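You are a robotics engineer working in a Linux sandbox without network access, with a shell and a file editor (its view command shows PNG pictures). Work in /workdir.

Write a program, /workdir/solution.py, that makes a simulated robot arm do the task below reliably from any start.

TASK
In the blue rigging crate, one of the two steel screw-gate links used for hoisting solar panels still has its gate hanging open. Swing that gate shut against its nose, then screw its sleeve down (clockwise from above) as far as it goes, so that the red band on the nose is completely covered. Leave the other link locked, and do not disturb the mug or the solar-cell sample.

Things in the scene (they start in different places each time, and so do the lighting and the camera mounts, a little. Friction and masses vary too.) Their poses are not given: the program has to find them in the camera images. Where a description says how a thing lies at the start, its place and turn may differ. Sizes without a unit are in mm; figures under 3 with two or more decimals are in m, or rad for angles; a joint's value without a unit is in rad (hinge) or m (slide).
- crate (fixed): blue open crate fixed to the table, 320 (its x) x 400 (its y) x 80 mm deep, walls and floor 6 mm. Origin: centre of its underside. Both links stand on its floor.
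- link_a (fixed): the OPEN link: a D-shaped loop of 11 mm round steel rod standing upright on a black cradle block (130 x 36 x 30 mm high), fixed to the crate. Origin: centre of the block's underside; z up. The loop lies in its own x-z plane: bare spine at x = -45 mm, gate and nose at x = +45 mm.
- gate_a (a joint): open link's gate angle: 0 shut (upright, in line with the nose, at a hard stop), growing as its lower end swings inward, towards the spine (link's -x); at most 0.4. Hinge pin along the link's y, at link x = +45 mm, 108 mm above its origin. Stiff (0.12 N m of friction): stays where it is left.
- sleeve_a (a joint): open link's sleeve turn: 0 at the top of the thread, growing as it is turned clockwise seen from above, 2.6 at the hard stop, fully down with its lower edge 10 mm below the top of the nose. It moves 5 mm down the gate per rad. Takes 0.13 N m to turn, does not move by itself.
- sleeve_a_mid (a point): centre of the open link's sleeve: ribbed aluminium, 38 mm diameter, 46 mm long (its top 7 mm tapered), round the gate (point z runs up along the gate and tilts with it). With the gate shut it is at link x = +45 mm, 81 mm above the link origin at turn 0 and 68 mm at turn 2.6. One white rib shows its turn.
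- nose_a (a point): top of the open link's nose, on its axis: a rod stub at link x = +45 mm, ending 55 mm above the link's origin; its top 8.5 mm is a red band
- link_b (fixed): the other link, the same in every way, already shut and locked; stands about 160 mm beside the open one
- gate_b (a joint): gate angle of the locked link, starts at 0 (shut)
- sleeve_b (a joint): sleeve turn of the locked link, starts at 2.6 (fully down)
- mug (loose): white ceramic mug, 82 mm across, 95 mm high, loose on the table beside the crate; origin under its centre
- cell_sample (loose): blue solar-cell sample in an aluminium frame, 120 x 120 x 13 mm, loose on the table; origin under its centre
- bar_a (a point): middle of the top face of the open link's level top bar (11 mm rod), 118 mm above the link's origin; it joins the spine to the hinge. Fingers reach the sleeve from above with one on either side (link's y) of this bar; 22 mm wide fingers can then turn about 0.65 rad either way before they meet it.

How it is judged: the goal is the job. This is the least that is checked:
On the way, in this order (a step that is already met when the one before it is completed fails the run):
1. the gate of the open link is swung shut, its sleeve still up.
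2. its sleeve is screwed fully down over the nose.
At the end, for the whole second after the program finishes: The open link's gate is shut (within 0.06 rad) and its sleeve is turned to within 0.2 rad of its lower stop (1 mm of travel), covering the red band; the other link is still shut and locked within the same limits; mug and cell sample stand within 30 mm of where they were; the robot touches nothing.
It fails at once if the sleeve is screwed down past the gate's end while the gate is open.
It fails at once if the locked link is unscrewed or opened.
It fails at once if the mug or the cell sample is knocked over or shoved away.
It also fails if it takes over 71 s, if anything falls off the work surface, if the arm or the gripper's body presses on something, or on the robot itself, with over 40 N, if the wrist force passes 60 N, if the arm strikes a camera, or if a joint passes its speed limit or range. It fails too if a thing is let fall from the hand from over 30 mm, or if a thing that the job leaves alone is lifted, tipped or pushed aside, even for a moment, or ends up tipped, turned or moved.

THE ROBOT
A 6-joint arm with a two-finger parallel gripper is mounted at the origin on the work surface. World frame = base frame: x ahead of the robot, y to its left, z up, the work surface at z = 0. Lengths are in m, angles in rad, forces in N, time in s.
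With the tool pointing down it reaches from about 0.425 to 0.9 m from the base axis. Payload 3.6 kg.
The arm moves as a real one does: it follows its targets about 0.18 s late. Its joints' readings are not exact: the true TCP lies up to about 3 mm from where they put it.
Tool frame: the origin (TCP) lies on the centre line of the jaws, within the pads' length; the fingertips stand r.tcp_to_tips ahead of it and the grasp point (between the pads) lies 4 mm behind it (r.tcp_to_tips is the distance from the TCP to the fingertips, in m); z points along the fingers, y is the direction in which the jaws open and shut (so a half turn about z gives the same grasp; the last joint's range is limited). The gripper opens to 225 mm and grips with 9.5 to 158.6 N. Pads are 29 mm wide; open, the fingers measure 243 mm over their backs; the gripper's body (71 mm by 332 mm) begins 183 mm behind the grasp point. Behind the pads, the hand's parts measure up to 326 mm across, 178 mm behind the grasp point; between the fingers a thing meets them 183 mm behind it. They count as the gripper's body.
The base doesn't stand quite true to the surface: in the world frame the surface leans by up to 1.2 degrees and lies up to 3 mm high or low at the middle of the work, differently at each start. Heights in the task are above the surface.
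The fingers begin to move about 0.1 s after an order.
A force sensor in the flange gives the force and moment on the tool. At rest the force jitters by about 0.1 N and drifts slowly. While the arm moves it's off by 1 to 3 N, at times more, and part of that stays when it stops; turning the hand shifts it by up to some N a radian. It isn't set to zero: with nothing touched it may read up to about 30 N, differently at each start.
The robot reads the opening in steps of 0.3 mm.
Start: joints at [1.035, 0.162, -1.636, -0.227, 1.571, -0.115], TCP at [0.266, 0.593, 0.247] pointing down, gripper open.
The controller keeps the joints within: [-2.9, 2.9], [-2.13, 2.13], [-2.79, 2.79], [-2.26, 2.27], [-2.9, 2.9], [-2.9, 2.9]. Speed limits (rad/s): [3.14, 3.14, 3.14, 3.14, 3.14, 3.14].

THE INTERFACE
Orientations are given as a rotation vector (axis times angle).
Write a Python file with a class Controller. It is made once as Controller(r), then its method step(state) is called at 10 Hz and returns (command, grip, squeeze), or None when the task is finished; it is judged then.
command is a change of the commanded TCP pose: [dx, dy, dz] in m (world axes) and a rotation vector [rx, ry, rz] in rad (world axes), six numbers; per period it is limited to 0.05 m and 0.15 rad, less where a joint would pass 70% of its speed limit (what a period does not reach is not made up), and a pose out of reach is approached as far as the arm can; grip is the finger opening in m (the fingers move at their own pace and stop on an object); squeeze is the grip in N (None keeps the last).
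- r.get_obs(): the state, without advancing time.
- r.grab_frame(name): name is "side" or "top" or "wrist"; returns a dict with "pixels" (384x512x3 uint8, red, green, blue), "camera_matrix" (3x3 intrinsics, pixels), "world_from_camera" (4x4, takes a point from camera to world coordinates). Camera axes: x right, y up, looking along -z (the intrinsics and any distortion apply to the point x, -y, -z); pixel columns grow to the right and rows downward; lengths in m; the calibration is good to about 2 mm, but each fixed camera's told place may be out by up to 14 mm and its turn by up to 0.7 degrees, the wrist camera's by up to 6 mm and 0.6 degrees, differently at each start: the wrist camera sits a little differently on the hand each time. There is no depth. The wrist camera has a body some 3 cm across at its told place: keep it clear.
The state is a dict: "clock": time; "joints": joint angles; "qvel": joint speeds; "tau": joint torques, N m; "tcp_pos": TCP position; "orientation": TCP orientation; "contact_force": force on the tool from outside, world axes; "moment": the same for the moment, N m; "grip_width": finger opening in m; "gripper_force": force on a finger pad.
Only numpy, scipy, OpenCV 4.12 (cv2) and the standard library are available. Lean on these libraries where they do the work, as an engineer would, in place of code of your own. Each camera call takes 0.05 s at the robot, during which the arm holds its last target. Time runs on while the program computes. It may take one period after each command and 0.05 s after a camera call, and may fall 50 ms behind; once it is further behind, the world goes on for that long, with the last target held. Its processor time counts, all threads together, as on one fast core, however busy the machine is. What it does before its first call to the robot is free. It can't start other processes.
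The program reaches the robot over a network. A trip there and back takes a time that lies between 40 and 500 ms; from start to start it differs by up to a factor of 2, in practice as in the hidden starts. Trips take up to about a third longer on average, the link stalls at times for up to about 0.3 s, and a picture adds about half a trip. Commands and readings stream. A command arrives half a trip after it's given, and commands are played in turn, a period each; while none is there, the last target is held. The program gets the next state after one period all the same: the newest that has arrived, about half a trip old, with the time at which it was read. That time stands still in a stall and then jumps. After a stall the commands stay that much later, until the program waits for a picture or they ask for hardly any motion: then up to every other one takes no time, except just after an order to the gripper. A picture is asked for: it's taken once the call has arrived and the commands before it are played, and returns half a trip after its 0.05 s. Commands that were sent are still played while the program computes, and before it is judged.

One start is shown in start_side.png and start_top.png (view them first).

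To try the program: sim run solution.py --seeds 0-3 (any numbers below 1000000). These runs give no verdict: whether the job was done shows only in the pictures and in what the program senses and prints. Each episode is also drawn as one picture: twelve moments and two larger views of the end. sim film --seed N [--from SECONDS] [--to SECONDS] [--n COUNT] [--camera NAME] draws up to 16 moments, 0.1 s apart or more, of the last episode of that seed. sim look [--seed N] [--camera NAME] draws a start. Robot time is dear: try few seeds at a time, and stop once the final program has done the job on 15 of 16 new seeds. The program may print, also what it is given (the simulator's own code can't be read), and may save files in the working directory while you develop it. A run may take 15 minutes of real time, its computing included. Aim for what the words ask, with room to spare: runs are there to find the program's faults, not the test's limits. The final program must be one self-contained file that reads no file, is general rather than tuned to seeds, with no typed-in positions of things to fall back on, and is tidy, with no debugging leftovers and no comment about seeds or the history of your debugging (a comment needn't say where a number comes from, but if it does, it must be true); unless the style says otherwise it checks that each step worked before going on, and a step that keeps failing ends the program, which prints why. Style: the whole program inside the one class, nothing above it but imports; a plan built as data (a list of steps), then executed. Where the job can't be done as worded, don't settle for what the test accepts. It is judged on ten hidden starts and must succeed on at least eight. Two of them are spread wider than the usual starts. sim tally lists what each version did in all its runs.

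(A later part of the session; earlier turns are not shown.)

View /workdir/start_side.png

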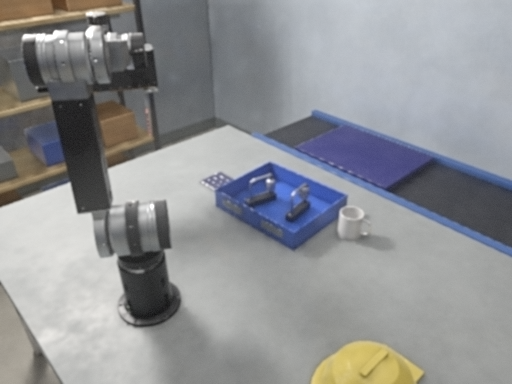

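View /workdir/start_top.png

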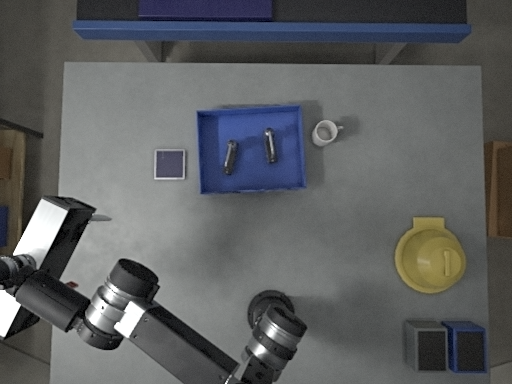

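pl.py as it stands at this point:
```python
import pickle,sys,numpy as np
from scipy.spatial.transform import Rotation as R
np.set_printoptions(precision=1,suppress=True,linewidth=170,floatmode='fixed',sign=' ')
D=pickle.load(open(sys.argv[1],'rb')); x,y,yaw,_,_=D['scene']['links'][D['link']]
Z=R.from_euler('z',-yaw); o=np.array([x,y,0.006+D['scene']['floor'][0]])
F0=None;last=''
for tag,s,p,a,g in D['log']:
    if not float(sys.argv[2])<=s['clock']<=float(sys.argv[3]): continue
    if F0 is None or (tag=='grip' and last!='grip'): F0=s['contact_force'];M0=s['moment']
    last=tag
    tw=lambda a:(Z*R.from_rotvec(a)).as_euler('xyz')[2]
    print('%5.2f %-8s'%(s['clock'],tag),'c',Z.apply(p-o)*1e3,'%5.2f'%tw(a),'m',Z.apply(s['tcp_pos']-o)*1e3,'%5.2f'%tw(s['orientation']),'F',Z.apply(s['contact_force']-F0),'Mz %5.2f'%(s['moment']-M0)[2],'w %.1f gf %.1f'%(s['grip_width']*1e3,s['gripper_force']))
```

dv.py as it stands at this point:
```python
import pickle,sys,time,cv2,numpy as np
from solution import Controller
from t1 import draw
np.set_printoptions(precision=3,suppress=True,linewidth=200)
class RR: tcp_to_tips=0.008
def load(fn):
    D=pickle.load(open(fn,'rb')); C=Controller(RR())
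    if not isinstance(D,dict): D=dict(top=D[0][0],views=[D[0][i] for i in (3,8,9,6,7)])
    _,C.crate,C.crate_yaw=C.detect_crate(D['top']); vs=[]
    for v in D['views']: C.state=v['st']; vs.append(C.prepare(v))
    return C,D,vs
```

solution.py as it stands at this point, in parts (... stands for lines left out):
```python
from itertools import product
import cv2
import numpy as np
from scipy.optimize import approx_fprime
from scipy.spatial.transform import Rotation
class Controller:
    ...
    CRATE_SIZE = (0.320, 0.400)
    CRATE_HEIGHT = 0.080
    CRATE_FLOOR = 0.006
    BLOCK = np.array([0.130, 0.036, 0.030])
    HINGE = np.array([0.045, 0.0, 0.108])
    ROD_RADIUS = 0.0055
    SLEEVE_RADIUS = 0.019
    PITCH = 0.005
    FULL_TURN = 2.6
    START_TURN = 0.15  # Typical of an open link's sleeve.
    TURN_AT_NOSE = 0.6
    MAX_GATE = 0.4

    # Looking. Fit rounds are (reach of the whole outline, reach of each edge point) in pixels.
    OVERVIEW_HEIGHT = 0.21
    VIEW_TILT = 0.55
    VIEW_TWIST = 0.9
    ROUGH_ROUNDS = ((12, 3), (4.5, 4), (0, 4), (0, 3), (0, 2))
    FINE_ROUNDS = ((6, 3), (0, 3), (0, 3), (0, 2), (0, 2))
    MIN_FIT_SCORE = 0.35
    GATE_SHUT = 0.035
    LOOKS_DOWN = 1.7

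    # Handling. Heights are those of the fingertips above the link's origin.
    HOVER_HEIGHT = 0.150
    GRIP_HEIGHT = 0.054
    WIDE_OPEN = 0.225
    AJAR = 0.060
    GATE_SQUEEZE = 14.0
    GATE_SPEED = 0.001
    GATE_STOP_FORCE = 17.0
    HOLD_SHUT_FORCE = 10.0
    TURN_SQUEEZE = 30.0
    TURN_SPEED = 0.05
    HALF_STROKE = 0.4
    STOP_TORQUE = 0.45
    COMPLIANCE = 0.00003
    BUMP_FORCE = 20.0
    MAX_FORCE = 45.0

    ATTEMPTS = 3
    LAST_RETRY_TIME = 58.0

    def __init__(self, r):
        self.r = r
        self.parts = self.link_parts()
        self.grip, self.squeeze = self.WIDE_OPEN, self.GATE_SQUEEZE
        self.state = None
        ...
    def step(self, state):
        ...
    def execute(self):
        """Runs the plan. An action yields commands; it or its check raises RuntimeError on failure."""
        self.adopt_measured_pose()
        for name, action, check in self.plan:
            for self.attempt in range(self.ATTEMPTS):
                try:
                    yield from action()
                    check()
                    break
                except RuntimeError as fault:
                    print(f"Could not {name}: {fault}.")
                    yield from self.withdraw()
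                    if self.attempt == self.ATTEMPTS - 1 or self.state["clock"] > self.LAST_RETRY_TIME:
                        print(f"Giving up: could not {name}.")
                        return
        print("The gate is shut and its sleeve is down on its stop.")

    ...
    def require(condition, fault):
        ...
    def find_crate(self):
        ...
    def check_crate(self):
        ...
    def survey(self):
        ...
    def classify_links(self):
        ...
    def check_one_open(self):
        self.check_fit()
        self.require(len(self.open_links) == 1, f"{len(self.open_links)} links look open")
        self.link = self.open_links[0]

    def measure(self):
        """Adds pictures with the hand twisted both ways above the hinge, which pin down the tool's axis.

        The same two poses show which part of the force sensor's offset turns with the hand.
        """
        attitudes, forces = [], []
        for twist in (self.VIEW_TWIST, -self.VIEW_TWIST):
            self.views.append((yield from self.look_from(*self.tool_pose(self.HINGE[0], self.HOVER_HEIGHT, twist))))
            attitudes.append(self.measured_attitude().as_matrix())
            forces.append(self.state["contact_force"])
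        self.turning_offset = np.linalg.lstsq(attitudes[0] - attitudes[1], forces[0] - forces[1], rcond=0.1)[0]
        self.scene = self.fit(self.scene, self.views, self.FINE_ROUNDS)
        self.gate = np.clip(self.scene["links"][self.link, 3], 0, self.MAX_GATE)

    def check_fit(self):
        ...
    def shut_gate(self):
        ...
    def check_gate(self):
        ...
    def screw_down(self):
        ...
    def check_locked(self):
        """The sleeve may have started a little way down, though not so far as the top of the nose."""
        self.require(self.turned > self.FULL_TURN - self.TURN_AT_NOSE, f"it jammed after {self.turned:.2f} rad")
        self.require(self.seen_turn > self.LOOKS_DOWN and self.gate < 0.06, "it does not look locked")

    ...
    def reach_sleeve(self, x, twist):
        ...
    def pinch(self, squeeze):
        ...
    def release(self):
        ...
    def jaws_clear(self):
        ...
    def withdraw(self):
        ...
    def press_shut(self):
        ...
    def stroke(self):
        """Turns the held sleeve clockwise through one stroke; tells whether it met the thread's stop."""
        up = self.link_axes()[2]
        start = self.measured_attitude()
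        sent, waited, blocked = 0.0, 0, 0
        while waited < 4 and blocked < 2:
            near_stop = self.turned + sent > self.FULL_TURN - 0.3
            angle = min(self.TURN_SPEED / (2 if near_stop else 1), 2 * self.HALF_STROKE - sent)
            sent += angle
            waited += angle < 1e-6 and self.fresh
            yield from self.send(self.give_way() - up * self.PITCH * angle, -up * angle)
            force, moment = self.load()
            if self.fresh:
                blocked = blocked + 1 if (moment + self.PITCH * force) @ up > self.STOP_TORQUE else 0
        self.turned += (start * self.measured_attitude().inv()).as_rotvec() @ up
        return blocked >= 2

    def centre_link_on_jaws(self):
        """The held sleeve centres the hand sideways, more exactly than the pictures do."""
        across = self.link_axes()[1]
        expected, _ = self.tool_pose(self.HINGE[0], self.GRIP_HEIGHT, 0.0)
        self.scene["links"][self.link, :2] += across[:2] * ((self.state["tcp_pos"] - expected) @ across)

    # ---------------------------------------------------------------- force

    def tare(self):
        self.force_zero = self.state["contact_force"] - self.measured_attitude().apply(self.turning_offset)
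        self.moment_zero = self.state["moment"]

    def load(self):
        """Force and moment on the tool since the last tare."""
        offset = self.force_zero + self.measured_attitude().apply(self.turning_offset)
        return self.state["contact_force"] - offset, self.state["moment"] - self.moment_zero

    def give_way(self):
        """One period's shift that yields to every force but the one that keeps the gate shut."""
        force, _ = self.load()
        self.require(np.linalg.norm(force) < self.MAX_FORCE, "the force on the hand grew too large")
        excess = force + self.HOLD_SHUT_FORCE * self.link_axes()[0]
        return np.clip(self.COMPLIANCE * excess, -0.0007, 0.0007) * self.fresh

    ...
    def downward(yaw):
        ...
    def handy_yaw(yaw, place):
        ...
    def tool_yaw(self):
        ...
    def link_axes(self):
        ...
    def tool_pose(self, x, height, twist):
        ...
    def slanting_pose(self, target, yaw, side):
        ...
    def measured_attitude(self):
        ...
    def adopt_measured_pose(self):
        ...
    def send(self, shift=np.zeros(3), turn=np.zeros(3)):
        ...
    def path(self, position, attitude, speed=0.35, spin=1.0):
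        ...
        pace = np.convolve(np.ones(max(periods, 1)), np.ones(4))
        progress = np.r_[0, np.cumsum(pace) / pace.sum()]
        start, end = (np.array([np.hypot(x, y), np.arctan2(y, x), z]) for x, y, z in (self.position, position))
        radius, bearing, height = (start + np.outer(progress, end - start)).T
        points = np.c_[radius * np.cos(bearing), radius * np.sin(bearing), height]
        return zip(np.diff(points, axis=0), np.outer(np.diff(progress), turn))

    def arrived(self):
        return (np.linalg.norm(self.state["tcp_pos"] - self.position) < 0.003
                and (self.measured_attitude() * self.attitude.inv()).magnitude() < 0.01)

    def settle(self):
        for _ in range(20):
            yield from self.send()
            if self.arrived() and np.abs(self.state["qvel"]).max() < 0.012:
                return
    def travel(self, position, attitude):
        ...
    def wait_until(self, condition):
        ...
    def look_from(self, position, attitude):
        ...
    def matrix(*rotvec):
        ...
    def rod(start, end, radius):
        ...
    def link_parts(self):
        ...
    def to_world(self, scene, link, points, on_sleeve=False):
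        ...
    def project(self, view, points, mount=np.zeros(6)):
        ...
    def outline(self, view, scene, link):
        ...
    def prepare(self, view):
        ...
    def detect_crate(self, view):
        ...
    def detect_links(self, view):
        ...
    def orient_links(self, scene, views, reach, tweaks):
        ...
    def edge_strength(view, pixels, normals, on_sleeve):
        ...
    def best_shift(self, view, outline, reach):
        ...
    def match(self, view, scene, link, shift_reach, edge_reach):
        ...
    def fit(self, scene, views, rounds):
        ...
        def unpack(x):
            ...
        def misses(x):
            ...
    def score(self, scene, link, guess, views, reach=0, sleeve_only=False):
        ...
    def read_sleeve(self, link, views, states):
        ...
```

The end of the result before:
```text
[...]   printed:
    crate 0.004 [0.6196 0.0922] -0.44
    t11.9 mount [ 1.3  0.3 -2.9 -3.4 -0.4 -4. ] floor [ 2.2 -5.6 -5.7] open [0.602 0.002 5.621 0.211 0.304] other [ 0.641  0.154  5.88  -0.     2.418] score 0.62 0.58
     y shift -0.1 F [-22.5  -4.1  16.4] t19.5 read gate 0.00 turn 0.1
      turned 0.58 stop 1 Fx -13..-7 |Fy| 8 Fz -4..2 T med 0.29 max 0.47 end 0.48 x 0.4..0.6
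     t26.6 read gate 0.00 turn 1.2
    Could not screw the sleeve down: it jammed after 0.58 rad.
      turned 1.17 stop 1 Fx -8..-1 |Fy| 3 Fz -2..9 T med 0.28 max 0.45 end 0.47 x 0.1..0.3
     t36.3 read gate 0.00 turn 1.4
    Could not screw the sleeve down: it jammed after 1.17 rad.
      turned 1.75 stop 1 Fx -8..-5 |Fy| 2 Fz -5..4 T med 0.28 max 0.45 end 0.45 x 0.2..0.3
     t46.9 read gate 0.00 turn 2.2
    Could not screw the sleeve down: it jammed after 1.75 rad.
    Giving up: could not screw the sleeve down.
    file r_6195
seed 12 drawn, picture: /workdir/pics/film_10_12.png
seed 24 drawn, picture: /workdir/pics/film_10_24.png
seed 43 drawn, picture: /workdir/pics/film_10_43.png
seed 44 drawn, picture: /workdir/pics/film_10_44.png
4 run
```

```bash
cd /workdir; python3 pl.py d/r_6195.pk 8.5 12.2 | cut -c1-150 | awk 'NR%2'; python3 pl.py d/r_6195.pk 19.4 24.5; python3 - <<'E'
import pickle,numpy as np,glob
from scipy.spatial.transform import Rotation as R
np.set_printoptions(precision=2,suppress=True,linewidth=200)
for fn in ['d/r_6195.pk','d/r_4912.pk','d/r_6127.pk','d/r_4272.pk','d/r_5885.pk']:
    D=pickle.load(open(fn,'rb')); print(fn)
    L=[s for t,s,*_ in D['log'] if t in ('','free') and 8.5<s['clock'] and abs(R.from_rotvec(s['orientation']).as_matrix()[2,2])>.999 and abs(s['qvel'][:5]).max()<.05 and s['gripper_force']==0]
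    q=np.array([R.from_rotvec(s['orientation']).as_euler('xyz')[2] for s in L]); m=np.array([s['moment'][2] for s in L]); q0=(D['scene']['links'][D['link'],2]+np.pi)%(2*np.pi)-np.pi
    b=np.round((q-q0)/.2); print(np.unique(b)*.2); print(np.array([m[b==k].mean() for k in np.unique(b)])); print(np.array([m[b==k].std() for k in np.unique(b)]))
E
```

```text
 8.55          c [  44.1    2.4  158.5]  0.90 m [  37.0    9.9  161.6]  0.87 F [ 0.0  0.0  0.0] Mz  0.00 w 224.9 gf 0.0
 8.75          c [  44.1    2.4  158.5]  0.90 m [  42.6    4.2  159.4]  0.90 F [-1.2  2.3  0.2] Mz -0.05 w 224.9 gf 0.0
 8.95          c [  44.1    2.4  158.5]  0.90 m [  43.6    3.2  159.2]  0.90 F [-1.5  1.4  0.5] Mz -0.07 w 224.9 gf 0.0
 9.26          c [  44.1    2.4  158.5]  0.83 m [  44.1    2.7  159.1]  0.90 F [-1.5  2.0  0.7] Mz -0.05 w 224.9 gf 0.0
 9.46          c [  44.1    2.4  158.5]  0.65 m [  44.1    2.7  159.1]  0.87 F [-1.5  1.9  0.9] Mz -0.03 w 224.9 gf 0.0
 9.66          c [  44.1    2.4  158.5]  0.45 m [  44.1    2.7  159.0]  0.75 F [-1.3  2.7  0.6] Mz  0.09 w 224.9 gf 0.0
 9.86          c [  44.1    2.4  158.5]  0.25 m [  44.1    2.7  159.0]  0.57 F [-1.5  2.2  1.3] Mz  0.21 w 224.9 gf 0.0
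10.06          c [  44.1    2.4  158.5]  0.05 m [  44.1    2.7  159.0]  0.37 F [-0.0  2.2  0.9] Mz  0.31 w 224.9 gf 0.0
10.26          c [  44.1    2.4  158.5] -0.15 m [  44.1    2.6  158.9]  0.17 F [-1.1  3.1  0.5] Mz  0.46 w 224.9 gf 0.0
10.46          c [  44.1    2.4  158.5] -0.35 m [  44.1    2.6  158.9] -0.03 F [-1.2  3.7  0.7] Mz  0.56 w 224.9 gf 0.0
10.66          c [  44.1    2.4  158.5] -0.55 m [  44.1    2.7  158.8] -0.23 F [-0.9  3.3  1.1] Mz  0.68 w 224.9 gf 0.0
10.86          c [  44.1    2.4  158.5] -0.75 m [  44.2    2.7  159.0] -0.43 F [-0.1  3.8  0.8] Mz  0.74 w 224.9 gf 0.0
11.06          c [  44.1    2.4  158.5] -0.87 m [  44.2    2.7  159.0] -0.63 F [ 1.0  3.8  1.1] Mz  0.80 w 224.9 gf 0.0
11.26          c [  44.1    2.4  158.5] -0.90 m [  44.1    2.7  159.0] -0.80 F [ 0.2  3.1  0.6] Mz  0.78 w 224.9 gf 0.0
11.46          c [  44.1    2.4  158.5] -0.90 m [  44.2    2.7  159.0] -0.88 F [ 0.2  3.0  0.7] Mz  0.79 w 224.9 gf 0.0
11.66          c [  44.1    2.4  158.5] -0.90 m [  44.2    2.7  159.0] -0.89 F [ 0.5  3.7  0.9] Mz  0.82 w 224.9 gf 0.0
11.86          c [  43.8    2.4  158.5] -0.87 m [  44.2    2.7  159.0] -0.90 F [ 0.2  3.7  0.7] Mz  0.85 w 224.9 gf 0.0
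19.49 free     c [ 44.5   0.1  62.8]  0.03 m [45.1 -0.1 63.5]  0.00 F [ 0.0  0.0  0.0] Mz  0.00 w 60.1 gf 0.0
19.71 free     c [ 44.5   0.1  62.8]  0.08 m [ 44.6   0.3  63.3]  0.00 F [-0.0 -0.2  0.0] Mz  0.02 w 60.1 gf 0.0
19.81 free     c [ 44.5   0.1  62.8]  0.15 m [ 44.5   0.3  63.3]  0.00 F [ 0.4 -0.2 -0.3] Mz -0.04 w 60.1 gf 0.0
19.91 free     c [ 44.5   0.1  62.8]  0.25 m [ 44.5   0.4  63.3]  0.03 F [ 0.4 -0.1 -0.3] Mz -0.02 w 60.1 gf 0.0
20.01 free     c [ 44.5   0.1  62.8]  0.33 m [ 44.5   0.3  63.3]  0.08 F [-0.0  0.3 -0.6] Mz -0.04 w 60.1 gf 0.0
20.11 free     c [ 44.5   0.1  62.8]  0.38 m [ 44.5   0.4  63.3]  0.15 F [-1.0 -0.8  0.3] Mz -0.10 w 60.1 gf 0.0
20.21 free     c [ 44.5   0.1  62.8]  0.40 m [ 44.5   0.4  63.3]  0.23 F [ 0.6 -0.2  0.7] Mz -0.13 w 60.1 gf 0.0
20.31 free     c [ 44.5   0.1  62.8]  0.40 m [ 44.4   0.3  63.3]  0.30 F [-0.5 -0.6  0.7] Mz -0.16 w 60.1 gf 0.0
20.41 free     c [ 44.5   0.1  62.8]  0.40 m [ 44.5   0.3  63.3]  0.35 F [-0.6 -0.6  0.2] Mz -0.17 w 60.1 gf 0.0
20.51 free     c [ 44.5   0.1  62.8]  0.40 m [ 44.5   0.3  63.3]  0.38 F [-0.3  0.0  0.1] Mz -0.23 w 60.1 gf 0.0
20.61 free     c [ 44.5   0.1  62.8]  0.40 m [ 44.5   0.4  63.3]  0.39 F [-0.4 -0.5 -0.3] Mz -0.23 w 60.1 gf 0.0
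20.71 free     c [ 44.5   0.1  62.8]  0.40 m [ 44.4   0.4  63.3]  0.40 F [-0.7 -0.4 -0.4] Mz -0.22 w 60.1 gf 0.0
20.81 free     c [ 44.5   0.1  62.8]  0.40 m [ 44.5   0.3  63.3]  0.40 F [-0.5 -0.6 -0.4] Mz -0.24 w 60.1 gf 0.0
20.91 grip     c [ 44.5   0.1  62.8]  0.40 m [ 44.5   0.3  63.3]  0.40 F [ 0.0  0.0  0.0] Mz  0.00 w 60.1 gf 0.0
21.01 grip     c [ 44.5   0.1  62.8]  0.40 m [ 44.5   0.4  63.3]  0.40 F [-0.1  0.2  0.1] Mz  0.01 w 60.1 gf 0.0
21.11 grip     c [ 44.5   0.1  62.8]  0.40 m [ 44.5   0.3  63.3]  0.40 F [-0.2  0.3  0.1] Mz -0.01 w 56.2 gf 0.0
21.21 grip     c [ 44.5   0.1  62.8]  0.40 m [ 44.5   0.3  63.3]  0.40 F [-0.2  0.2  0.1] Mz -0.01 w 44.3 gf 0.0
21.31 held     c [ 44.8   0.1  62.8]  0.40 m [ 44.5   0.3  63.3]  0.40 F [-0.3  0.6 -0.1] Mz -0.00 w 37.4 gf 29.8
21.41 held     c [ 45.1   0.1  62.8]  0.40 m [ 44.5   0.4  63.3]  0.40 F [-0.2  0.4 -0.0] Mz  0.01 w 37.4 gf 30.0
21.51 held     c [ 45.4   0.1  62.8]  0.40 m [ 44.5   0.3  63.3]  0.40 F [-0.1  0.5 -0.1] Mz  0.02 w 37.4 gf 30.0
21.61 held     c [ 45.7   0.1  62.8]  0.40 m [ 44.5   0.3  63.3]  0.40 F [ 0.0  0.4  0.0] Mz -0.03 w 37.4 gf 30.0
21.71 held     c [ 46.0   0.1  62.8]  0.40 m [ 44.5   0.3  63.3]  0.40 F [-0.2  0.4 -0.1] Mz -0.01 w 37.4 gf 30.0
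21.81 held     c [ 46.3   0.1  62.8]  0.40 m [ 44.5   0.3  63.3]  0.40 F [-0.1  0.4 -0.1] Mz -0.02 w 37.4 gf 30.0
21.91 held     c [ 46.6   0.2  62.8]  0.40 m [ 44.5   0.3  63.3]  0.40 F [-0.3  0.4 -0.1] Mz -0.05 w 37.4 gf 30.0
22.01 held     c [ 46.9   0.2  62.8]  0.40 m [ 44.5   0.4  63.3]  0.40 F [-0.0  0.4 -0.1] Mz -0.03 w 37.4 gf 30.0
22.11 held     c [ 47.2   0.2  62.8]  0.40 m [ 44.5   0.4  63.3]  0.40 F [-0.3  0.4 -0.1] Mz -0.04 w 37.4 gf 30.0
22.21 held     c [ 47.3   0.1  62.6]  0.40 m [ 44.7   0.5  63.5]  0.40 F [-4.3 -2.5 -5.1] Mz -0.04 w 37.4 gf 30.0
22.31 turn     c [47.4 -0.1 62.2]  0.35 m [ 44.9   0.6  63.4]  0.40 F [-9.0 -5.2 -4.1] Mz -0.06 w 37.4 gf 30.0
22.41 turn     c [47.3 -0.3 62.0]  0.30 m [ 45.0   0.6  63.3]  0.40 F [-12.0  -6.7  -1.0] Mz -0.07 w 37.4 gf 30.0
22.51 turn     c [47.2 -0.5 61.8]  0.25 m [ 45.0   0.7  63.2]  0.40 F [-12.6  -7.6   1.9] Mz  0.09 w 37.4 gf 30.0
22.61 turn     c [47.2 -0.7 61.6]  0.20 m [ 45.0   0.6  63.1]  0.36 F [-10.1  -7.7   1.9] Mz  0.14 w 37.4 gf 30.0
22.71 turn     c [47.2 -0.9 61.3]  0.15 m [ 45.0   0.4  62.9]  0.31 F [-11.7  -5.1  -0.4] Mz  0.18 w 37.4 gf 30.0
22.81 turn     c [47.2 -1.0 61.0]  0.10 m [ 45.0   0.3  62.7]  0.27 F [-10.3  -4.0  -2.2] Mz  0.23 w 37.4 gf 30.0
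22.91 turn     c [47.2 -1.1 60.6]  0.05 m [ 45.0   0.2  62.5]  0.22 F [-9.2 -2.3 -3.8] Mz  0.27 w 37.4 gf 30.0
23.01 turn     c [47.2 -1.1 60.3]  0.00 m [ 45.0   0.2  62.3]  0.17 F [-8.1 -1.0 -4.3] Mz  0.33 w 37.4 gf 30.0
23.11 turn     c [47.3 -1.1 59.9] -0.05 m [ 45.0   0.0  62.1]  0.12 F [-7.8 -0.3 -4.5] Mz  0.34 w 37.4 gf 30.0
23.21 turn     c [47.4 -1.2 59.5] -0.10 m [45.0 -0.1 61.8]  0.07 F [-6.7 -0.2 -3.2] Mz  0.38 w 37.4 gf 30.0
23.31 turn     c [47.4 -1.2 59.2] -0.15 m [45.0 -0.1 61.5]  0.02 F [-8.3 -0.5 -2.4] Mz  0.37 w 37.4 gf 30.0
23.41 turn     c [47.4 -1.3 58.9] -0.20 m [45.1 -0.0 61.2] -0.03 F [-10.5  -2.5  -1.2] Mz  0.39 w 37.4 gf 30.0
23.51 turn     c [47.3 -1.4 58.7] -0.25 m [ 45.1   0.0  60.9] -0.08 F [-11.4  -4.5  -0.4] Mz  0.42 w 37.4 gf 30.0
23.61 turn     c [47.3 -1.6 58.4] -0.30 m [45.1 -0.0 60.6] -0.13 F [-12.4  -5.9  -0.0] Mz  0.45 w 37.4 gf 30.0
23.71 open     c [47.3 -1.6 58.4] -0.30 m [45.2 -0.0 60.5] -0.18 F [-13.1  -7.1  -1.0] Mz  0.46 w 37.4 gf 30.0
23.81 open     c [47.3 -1.6 58.4] -0.30 m [45.3 -0.2 60.2] -0.23 F [-16.2  -6.0  -2.0] Mz  0.49 w 37.4 gf 30.0
23.91 open     c [47.3 -1.6 58.4] -0.30 m [ 46.6   0.3  61.1] -0.27 F [ 1.8  1.2  2.2] Mz  0.39 w 41.0 gf 0.0
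24.01 free     c [47.3 -1.6 66.8] -0.30 m [ 47.8   0.5  61.7] -0.28 F [ 1.0  0.2 -0.3] Mz  0.36 w 52.9 gf 0.0
24.11 free     c [47.3 -1.6 83.5] -0.30 m [ 48.2   0.2  61.6] -0.29 F [ 0.3  0.5 -1.0] Mz  0.41 w 59.3 gf 0.0
24.21 free     c [ 47.3  -1.6 108.6] -0.30 m [48.1 -0.3 61.4] -0.30 F [ 2.4  1.6  0.6] Mz  0.41 w 59.8 gf 0.0
24.31 free     c [ 47.3  -1.6 133.7] -0.30 m [45.0 -2.3 65.1] -0.30 F [ 0.2 -1.0 -3.9] Mz  0.39 w 60.1 gf 0.0
24.41 free     c [ 47.3  -1.6 150.4] -0.30 m [45.4 -2.2 80.9] -0.30 F [-0.1  0.7 -1.8] Mz  0.40 w 60.1 gf 0.0
d/r_6195.pk
[-0.8 -0.6 -0.4 -0.2  0.   0.2  0.4  0.6  0.8  1. ]
[ 0.73  0.71  0.65  0.61  0.47  0.35  0.23  0.1  -0.04 -0.11]
[0.03 0.01 0.03 0.02 0.02 0.02 0.02 0.04 0.05 0.03]
d/r_4912.pk
[-0.8 -0.6 -0.4 -0.2 -0.   0.2  0.4  0.6  0.8  1. ]
[-0.38 -0.36 -0.33 -0.29 -0.25 -0.18 -0.14 -0.06  0.01  0.03]
[0.03 0.01 0.01 0.02 0.01 0.03 0.01 0.02 0.02 0.03]
d/r_6127.pk
[-0.8 -0.6 -0.4 -0.2 -0.   0.2  0.4  0.6  0.8  1. ]
[-0.28 -0.3  -0.31 -0.31 -0.29 -0.26 -0.24 -0.19 -0.13 -0.13]
[0.02 0.01 0.01 0.01 0.01 0.01 0.01 0.01 0.01 0.  ]
d/r_4272.pk
[-0.8 -0.6 -0.4 -0.2  0.   0.2  0.4  0.6  0.8  1. ]
[-0.04 -0.    0.02  0.02  0.03  0.04  0.05  0.04  0.05  0.01]
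[0.01 0.01 0.01 0.01 0.01 0.01 0.01 0.01 0.02 0.  ]
d/r_5885.pk
[-0.8 -0.6 -0.4 -0.2 -0.   0.2  0.4  0.6  0.8  1. ]
[ 0.02  0.02  0.02  0.01  0.01 -0.   -0.01 -0.02  0.   -0.02]
[0.02 0.01 0.01 0.01 0.01 0.01 0.01 0.01 0.   0.01]
```

```bash
cd /workdir; python3 - <<'E'
s=open('solution.py').read()
def rep(a,b):
    global s
    assert s.count(a)==1,(s.count(a),a); s=s.replace(a,b)
a=s.index("        The same two poses show"); b=s.index("        self.scene = self.fit(self.scene, self.views, self.FINE_ROUNDS)")
s=s[:a]+'''        The twist between the two shows how the force sensor's zero changes as the hand turns.
        """
        first, second = (self.tool_pose(self.HINGE[0], self.HOVER_HEIGHT, side * self.VIEW_TWIST) for side in (1, -1))
        self.views.append((yield from self.look_from(*first)))
        terms, readings = [], []
        for command in self.travel(*second):
            terms.append(self.yaw_terms())
            readings.append(self.reading())
            yield command
        self.sensor_zero = np.linalg.lstsq(terms, readings, rcond=None)[0]
        self.views.append(self.prepare(self.r.grab_frame("wrist")))
'''+s[b:]
a=s.index("    def tare(self)"); b=s.index("    def give_way")
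s=s[:a]+'''    def reading(self):
        return np.r_[self.state["contact_force"], self.state["moment"]]

    def yaw_terms(self):
        """1 and the cosine and sine of the hand's yaw: the sensor's zero is taken as linear in these."""
        return np.r_[1.0, self.measured_attitude().as_matrix()[:2, 0]]

    def tare(self):
        self.sensor_zero[0] += self.reading() - self.yaw_terms() @ self.sensor_zero

    def load(self):
        """Force and moment on the tool since the last tare."""
        return np.split(self.reading() - self.yaw_terms() @ self.sensor_zero, 2)

'''+s[b:]
rep("LAST_RETRY_TIME = 58.0","LAST_RETRY_TIME = 55.0")
open('solution.py','w').write(s)
E
cat solution.py devtail.py > dev.py; sim run dev.py --seeds 12,44,37
```

```text
seed 12: ran (45.65 s, 1.12 s of it while the program computed)
  peaks (forces smoothed over 0.04 s; joint_speed as a share of its limit): {'wrist_N': 30.8, 'joint_speed': 0.47}
  printed:
    crate 0.004 [0.6196 0.0922] -0.44
    t11.9 mount [ 1.3  0.3 -2.9 -3.4 -0.4 -4. ] floor [ 2.2 -5.6 -5.7] open [0.602 0.002 5.621 0.211 0.304] other [ 0.641  0.154  5.88  -0.     2.418] score 0.62 0.58
     y shift -0.1 F [-22.5  -4.   16.4] t19.5 read gate 0.00 turn 0.1
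      turned 0.79 stop 0 Fx -17..-5 |Fy| 6 Fz -9..2 T med 0.16 max 0.19 end 0.21 x 0.3..0.7
      turned 1.57 stop 0 Fx -19..-5 |Fy| 11 Fz -22..18 T med 0.15 max 0.18 end 0.15 x 0.3..0.7
      turned 2.36 stop 0 Fx -21..-8 |Fy| 9 Fz -9..7 T med 0.14 max 0.16 end 0.18 x 0.1..0.7
      turned 2.47 stop 1 Fx -11..-6 |Fy| 2 Fz 1..5 T med 0.12 max 0.55 end 0.97 x 0.1..0.3
     t44.1 read gate 0.00 turn 2.8
    The gate is shut and its sleeve is down on its stop.
    file r_6195
seed 44: ran (41.25 s, 0.87 s of it while the program computed)
  peaks (forces smoothed over 0.04 s; joint_speed as a share of its limit): {'wrist_N': 29.66, 'joint_speed': 0.47}
  printed:
    crate 0.005 [ 0.4913 -0.009 ] 0.52
    t12.1 mount [ 3.1  0.6 -2.3  7.1  0.7 -5.9] floor [ -0.3 -14.8  -3.7] open [ 0.524 -0.076  0.413  0.278  0.621] other [ 0.423  0.054  0.457 -0.011  2.456] score 0.54 0.58
     y shift 0.3 F [-22.3   3.3  14.5] t20.1 read gate -0.03 turn 0.1
      turned 0.79 stop 0 Fx -24..-1 |Fy| 11 Fz -27..9 T med 0.12 max 0.13 end 0.14 x 0.3..1.3
      turned 1.59 stop 0 Fx -18..-1 |Fy| 8 Fz -13..7 T med 0.13 max 0.15 end 0.12 x 0.3..0.8
      turned 2.32 stop 1 Fx -10..-3 |Fy| 7 Fz -3..7 T med 0.13 max 0.75 end 1.04 x 1.0..1.2
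     t39.7 read gate 0.00 turn 2.4
    The gate is shut and its sleeve is down on its stop.
    file r_4912
seed 37: ran (38.44 s, 0.91 s of it while the program computed)
  peaks (forces smoothed over 0.04 s; joint_speed as a share of its limit): {'wrist_N': 28.48, 'joint_speed': 0.53}
  printed:
    crate 0.001 [0.4602 0.1175] -0.01
    t11.7 mount [ 2.3 -0.5  4.8 -4.4  4.2 -4.7] floor [ -1.9 -15.5   3.1] open [0.429 0.034 5.996 0.206 0.172] other [ 0.439  0.197  6.378 -0.013  2.596] score 0.71 0.64
     y shift 0.1 F [-20.1   0.2  14.1] t19.0 read gate 0.01 turn 0.1
      turned 0.78 stop 0 Fx -21..-3 |Fy| 7 Fz -12..9 T med 0.14 max 0.17 end 0.18 x 0.2..0.8
      turned 1.57 stop 0 Fx -25..-8 |Fy| 11 Fz -24..19 T med 0.13 max 0.15 end 0.14 x -0.2..0.5
      turned 2.32 stop 1 Fx -18..-1 |Fy| 11 Fz -16..9 T med 0.16 max 0.64 end 0.58 x -0.0..0.8
     t36.9 read gate -0.04 turn 2.0
    The gate is shut and its sleeve is down on its stop.
    file r_4601
seed 12 drawn, picture: /workdir/pics/film_13_12.png
seed 37 drawn, picture: /workdir/pics/film_13_37.png
seed 44 drawn, picture: /workdir/pics/film_13_44.png
3 run
```

```bash
cd /workdir; python3 pl.py d/r_4601.pk 30.6 34.3 | cut -c1-140| tail -22; cat > rib.py <<'E'
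from dv import *
T=[]
for fn in sys.argv[1:]:
    C,D,vs=load(fn); C.scene=D['sc5']; L=D['link']; v=vs[-2]; C.scene['links'][L,3:]=0,0
    a=np.arange(-.8,1.2,.01); zs=np.arange(.064,.086,.002)
    P=np.array([(.045+.019*np.cos(t),-.019*np.sin(t),z) for z in zs for t in a]); px=C.project(v,C.to_world(C.scene,L,P),C.scene['mount']).reshape(len(zs),-1,2).astype(np.float32)
    u=cv2.remap(v['pixels'],px,None,cv2.INTER_LINEAR); print(fn,'rib at %.2f'%a[u[...,0].mean(0).argmax()])
    w=vs[-1]; c=C.project(w,C.to_world(C.scene,L,np.array([[.03,0,.07]])))[0].astype(int)
    T.append(np.vstack([cv2.resize(v['pixels'][170:270,230:330,::-1],(300,300),interpolation=cv2.INTER_CUBIC),cv2.resize(w['pixels'][c[1]-50:c[1]+50,c[0]-50:c[0]+50,::-1],(300,300),interpolation=cv2.INTER_CUBIC)]))
cv2.imwrite('m.png',np.hstack(T))
E
python3 rib.py d/r_{4601,4912,6195,6127,4272}.pk
```

View /workdir/m.png

```text
32.19 turn     c [ 46.6   1.0  53.9]  0.20 m [ 45.2   1.3  56.3]  0.36 F [-5.6 -0.5 -9.5] Mz  0.15 w 37.4 gf 30.0
32.29 turn     c [ 46.8   1.0  53.2]  0.15 m [ 45.1   1.2  56.2]  0.31 F [ -3.2  -1.3 -14.9] Mz  0.17 w 37.4 gf 30.0
32.39 turn     c [ 47.0   0.9  52.5]  0.10 m [ 45.0   1.2  56.0]  0.26 F [ -0.3  -1.6 -13.3] Mz  0.17 w 37.4 gf 30.0
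32.49 turn     c [ 47.3   0.9  52.1]  0.05 m [ 44.9   1.2  55.5]  0.22 F [ 0.2 -1.2 -7.1] Mz  0.11 w 37.4 gf 30.0
32.59 turn     c [ 47.4   0.7  51.8]  0.00 m [ 45.2   1.2  55.0]  0.17 F [-6.5 -3.3 -1.7] Mz  0.05 w 37.4 gf 30.0
32.69 turn     c [ 47.3   0.6  51.6] -0.05 m [ 45.5   1.2  54.6]  0.12 F [-12.3  -5.5   4.5] Mz -0.05 w 37.4 gf 30.0
32.79 turn     c [ 47.1   0.3  51.7] -0.10 m [ 45.7   1.3  54.2]  0.07 F [-15.5  -8.4   8.7] Mz -0.09 w 37.4 gf 30.0
32.89 turn     c [46.8 -0.0 51.7] -0.15 m [ 45.8   1.3  54.0]  0.02 F [-16.8  -9.0   8.4] Mz -0.11 w 37.4 gf 30.0
32.99 turn     c [46.6 -0.3 51.5] -0.20 m [ 45.7   1.3  53.8] -0.03 F [-16.5  -9.3   3.7] Mz -0.10 w 37.4 gf 30.0
33.09 turn     c [46.4 -0.6 51.2] -0.25 m [ 45.7   1.2  53.8] -0.08 F [-14.9  -9.3  -1.8] Mz -0.08 w 37.4 gf 30.0
33.19 turn     c [46.2 -0.9 50.7] -0.30 m [ 45.7   1.1  53.8] -0.13 F [-12.6 -10.2  -7.6] Mz -0.05 w 37.4 gf 30.0
33.29 turn     c [46.1 -1.3 50.1] -0.35 m [ 45.7   1.1  53.8] -0.18 F [-12.0 -10.4 -13.5] Mz -0.03 w 37.4 gf 30.0
33.39 turn     c [46.0 -1.6 49.5] -0.37 m [ 45.5   1.0  53.6] -0.23 F [ -9.4  -9.4 -16.3] Mz -0.01 w 37.4 gf 30.0
33.49 turn     c [45.9 -1.9 48.9] -0.40 m [ 45.5   1.0  53.3] -0.28 F [-10.2  -9.6 -13.3] Mz -0.04 w 37.4 gf 30.0
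33.59 turn     c [45.8 -2.2 48.8] -0.40 m [ 45.6   0.9  52.9] -0.32 F [-12.4  -9.7  -6.1] Mz  0.36 w 37.4 gf 30.0
33.69 open     c [45.8 -2.2 48.8] -0.40 m [ 46.2   0.7  52.9] -0.35 F [-10.6 -12.2  -4.2] Mz  0.28 w 37.4 gf 30.0
33.79 open     c [45.8 -2.2 48.8] -0.40 m [ 46.5   0.5  52.8] -0.37 F [-10.4 -11.6  -2.4] Mz  0.31 w 37.4 gf 30.0
33.89 open     c [45.8 -2.2 48.8] -0.40 m [ 47.7   0.7  53.5] -0.38 F [ 3.3  0.6  2.2] Mz -0.18 w 41.0 gf 0.0
33.99 free     c [45.8 -2.2 55.7] -0.40 m [ 49.3   0.8  54.4] -0.39 F [ 2.9 -0.1 -0.2] Mz -0.16 w 53.2 gf 0.0
34.09 free     c [45.8 -2.2 69.5] -0.40 m [ 49.1   0.0  53.4] -0.39 F [ 4.0  0.4 -0.4] Mz -0.19 w 59.3 gf 0.0
34.19 free     c [45.8 -2.2 90.3] -0.40 m [48.3 -0.5 53.0] -0.39 F [ 5.5 -0.0  0.9] Mz -0.20 w 59.8 gf 0.0
34.29 free     c [ 45.8  -2.2 117.9] -0.40 m [42.3 -2.1 54.5] -0.40 F [ 3.1  0.2 -4.5] Mz -0.18 w 60.1 gf 0.0
d/r_4601.pk rib at 0.37
d/r_4912.pk rib at 0.30
d/r_6195.pk rib at 0.29
d/r_6127.pk rib at 0.25
d/r_4272.pk rib at 0.45
```

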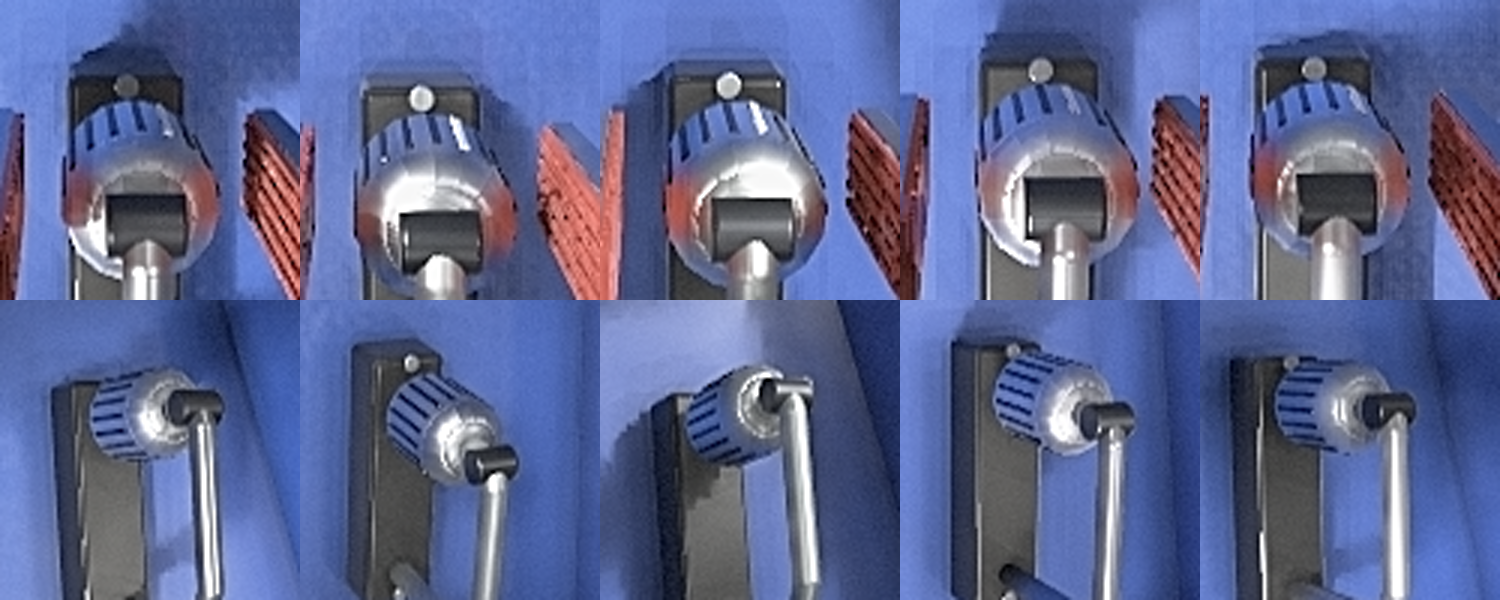

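```bash
cd /workdir; cat > rib2.py <<'E'
from dv import *
T=[]
for fn in sys.argv[1:]:
    C,D,vs=load(fn); C.scene=D['sc5']; L=D['link']; row=[]; g=C.scene['links'][L,3]
    for k in (1,2,3,4,5):
        v=vs[k]; C.scene['links'][L,3:]=(g if k<5 else 0),0.25
        a=np.arange(-1.0,1.5,.01); zs=np.arange(.058,.097,.0003)
        P=np.array([(.045+.019*np.cos(t),-.019*np.sin(t),z) for z in zs for t in a]); px=C.project(v,C.to_world(C.scene,L,P,True),C.scene['mount']).reshape(len(zs),-1,2).astype(np.float32)
        u=cv2.remap(v['pixels'][...,::-1].copy(),px,None,cv2.INTER_CUBIC); u[:10,100]=(0,255,0); u[:,-2:]=0; u[-2:]=0; row.append(u)
    T.append(np.vstack(row))
cv2.imwrite('m.png',np.hstack(T))
E
python3 rib2.py d/r_{4601,4912,6195,6127,4272}.pk
```

View /workdir/m.png

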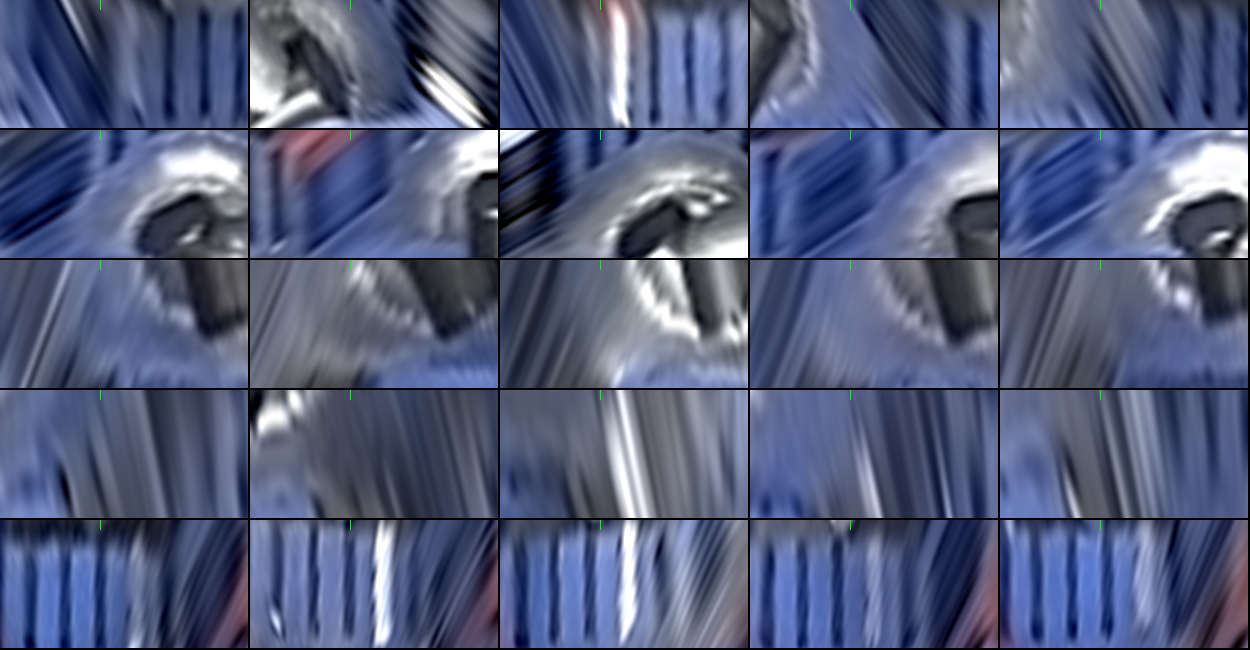

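```bash
cd /workdir; python3 - <<'E'
s=open('solution.py').read()
def rep(a,b):
    global s
    assert s.count(a)==1,(s.count(a),a); s=s.replace(a,b)
a=s.index("        sent, waited, blocked"); b=s.index("        self.turned += ")
s=s[:a]+'''        to_send, blocked = 2 * self.HALF_STROKE, 0
        for _ in range(50):
            near_stop = self.turned + 2 * self.HALF_STROKE - to_send > self.FULL_TURN - self.TURN_AT_NOSE
            angle = min(self.TURN_SPEED / (2 if near_stop else 1), to_send)
            to_send -= angle
            yield from self.send(self.give_way() - up * self.PITCH * angle, -up * angle)
            force, moment = self.load()
            if self.fresh:
                # Pulling or pushing along the thread makes a torque of its own, which is left out.
                blocked = blocked + 1 if (moment + self.PITCH * force) @ up > self.STOP_TORQUE else 0
            if blocked >= 2 or (to_send == 0 and self.attitude_lag() < 0.02):
                break
'''+s[b:]
rep('''    def arrived(self):
        return (np.linalg.norm(self.state["tcp_pos"] - self.position) < 0.003
                and (self.measured_attitude() * self.attitude.inv()).magnitude() < 0.01)
''','''    def attitude_lag(self):
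        return (self.measured_attitude() * self.attitude.inv()).magnitude()

    def arrived(self):
        return np.linalg.norm(self.state["tcp_pos"] - self.position) < 0.003 and self.attitude_lag() < 0.01
''')
rep("TURN_SQUEEZE = 30.0","TURN_SQUEEZE = 45.0")
rep("STOP_TORQUE = 0.45","STOP_TORQUE = 0.4")
rep("START_TURN = 0.15","START_TURN = 0.3")
rep("    LOOKS_DOWN = 1.7\n","    MIN_SEEN_TURN = 1.7  # A picture shows the sleeve's height only to a few mm.\n")
rep("self.LOOKS_DOWN","self.MIN_SEEN_TURN")
rep('''        print("The gate is shut and its sleeve is down on its stop.")''','''        print(f"The gate is shut, and its sleeve met its stop after {self.turned:.2f} rad.")''')
open('solution.py','w').write(s)
E
cat solution.py devtail.py > dev.py; sim run dev.py --seeds 37,18,41
```

```text
seed 37: ran (39.43 s, 1.48 s of it while the program computed)
  peaks (forces smoothed over 0.04 s; joint_speed as a share of its limit): {'wrist_N': 28.51, 'joint_speed': 0.53}
  printed:
    crate 0.001 [0.4602 0.1175] -0.01
    t12.0 mount [ 2.2 -0.5  4.8 -4.4  4.  -5. ] floor [ -1.9 -16.    3. ] open [0.429 0.034 5.996 0.206 0.187] other [ 0.439  0.197  6.377 -0.013  2.576] score 0.71 0.64
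     y shift 0.1 F [-20.7  -1.1  15.1] t19.6 read gate 0.02 turn 0.3
      turned 0.78 stop 0 Fx -25..-5 |Fy| 9 Fz -15..13 T med 0.14 max 0.17 end 0.19 x 0.2..1.0
      turned 1.57 stop 0 Fx -15..-3 |Fy| 11 Fz -5..7 T med 0.16 max 0.19 end 0.17 x -0.2..0.2
      turned 2.32 stop 1 Fx -16..-8 |Fy| 11 Fz -10..7 T med 0.14 max 0.79 end 1.16 x 0.2..0.7
     t37.9 read gate -0.04 turn 2.6
    The gate is shut, and its sleeve met its stop after 2.32 rad.
    file r_4601
seed 18: ran (42.54 s, 1.1 s of it while the program computed)
  peaks (forces smoothed over 0.04 s; joint_speed as a share of its limit): {'wrist_N': 29.29, 'joint_speed': 0.4}
  printed:
    crate 0.011 [0.5631 0.0814] -0.10
    t12.4 mount [-1.5  2.4 -0.4  1.3 -1.2 -2.5] floor [  2.2   5.2 -10.3] open [0.587 0.151 6.228 0.302 0.187] other [ 0.546 -0.011  6.326 -0.012  2.178] score 0.70 0.66
     y shift -0.0 F [-24.1  -1.2  13.3] t20.4 read gate -0.01 turn 0.3
      turned 0.79 stop 0 Fx -22..-7 |Fy| 2 Fz -10..3 T med 0.14 max 0.16 end 0.15 x 0.6..1.1
      turned 1.57 stop 0 Fx -17..-4 |Fy| 3 Fz -9..8 T med 0.12 max 0.14 end 0.13 x 0.3..0.8
      turned 2.20 stop 1 Fx -11..-3 |Fy| 7 Fz -6..5 T med 0.15 max 0.76 end 1.15 x 0.2..0.5
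     t41.0 read gate 0.00 turn 2.2
    The gate is shut, and its sleeve met its stop after 2.20 rad.
    file r_5630
seed 41: ran (40.03 s, 0.74 s of it while the program computed)
  peaks (forces smoothed over 0.04 s; joint_speed as a share of its limit): {'wrist_N': 31.51, 'joint_speed': 0.44}
  printed:
    crate 0.001 [0.5479 0.1236] 0.55
    t11.9 mount [ 1.4 -3.  -2.6  4.7  6.4 -6.4] floor [  0.3 -17.3   3. ] open [0.534 0.185 0.607 0.234 0.26 ] other [ 0.594  0.036  0.762 -0.012  2.112] score 0.63 0.61
     y shift -0.4 F [-23.7   0.8  14.2] t19.5 read gate 0.00 turn 0.3
      turned 0.79 stop 0 Fx -10..-2 |Fy| 5 Fz -8..7 T med 0.15 max 0.17 end 0.15 x 0.2..0.5
      turned 1.57 stop 0 Fx -11..2 |Fy| 4 Fz -13..10 T med 0.12 max 0.14 end 0.13 x 0.2..0.6
      turned 2.35 stop 1 Fx -15..-5 |Fy| 5 Fz -6..6 T med 0.13 max 0.79 end 1.09 x 0.7..1.0
     t38.5 read gate 0.00 turn 3.0
    The gate is shut, and its sleeve met its stop after 2.35 rad.
    file r_5478
seed 18 drawn, picture: /workdir/pics/film_16_18.png
seed 37 drawn, picture: /workdir/pics/film_16_37.png
seed 41 drawn, picture: /workdir/pics/film_16_41.png
3 run
```

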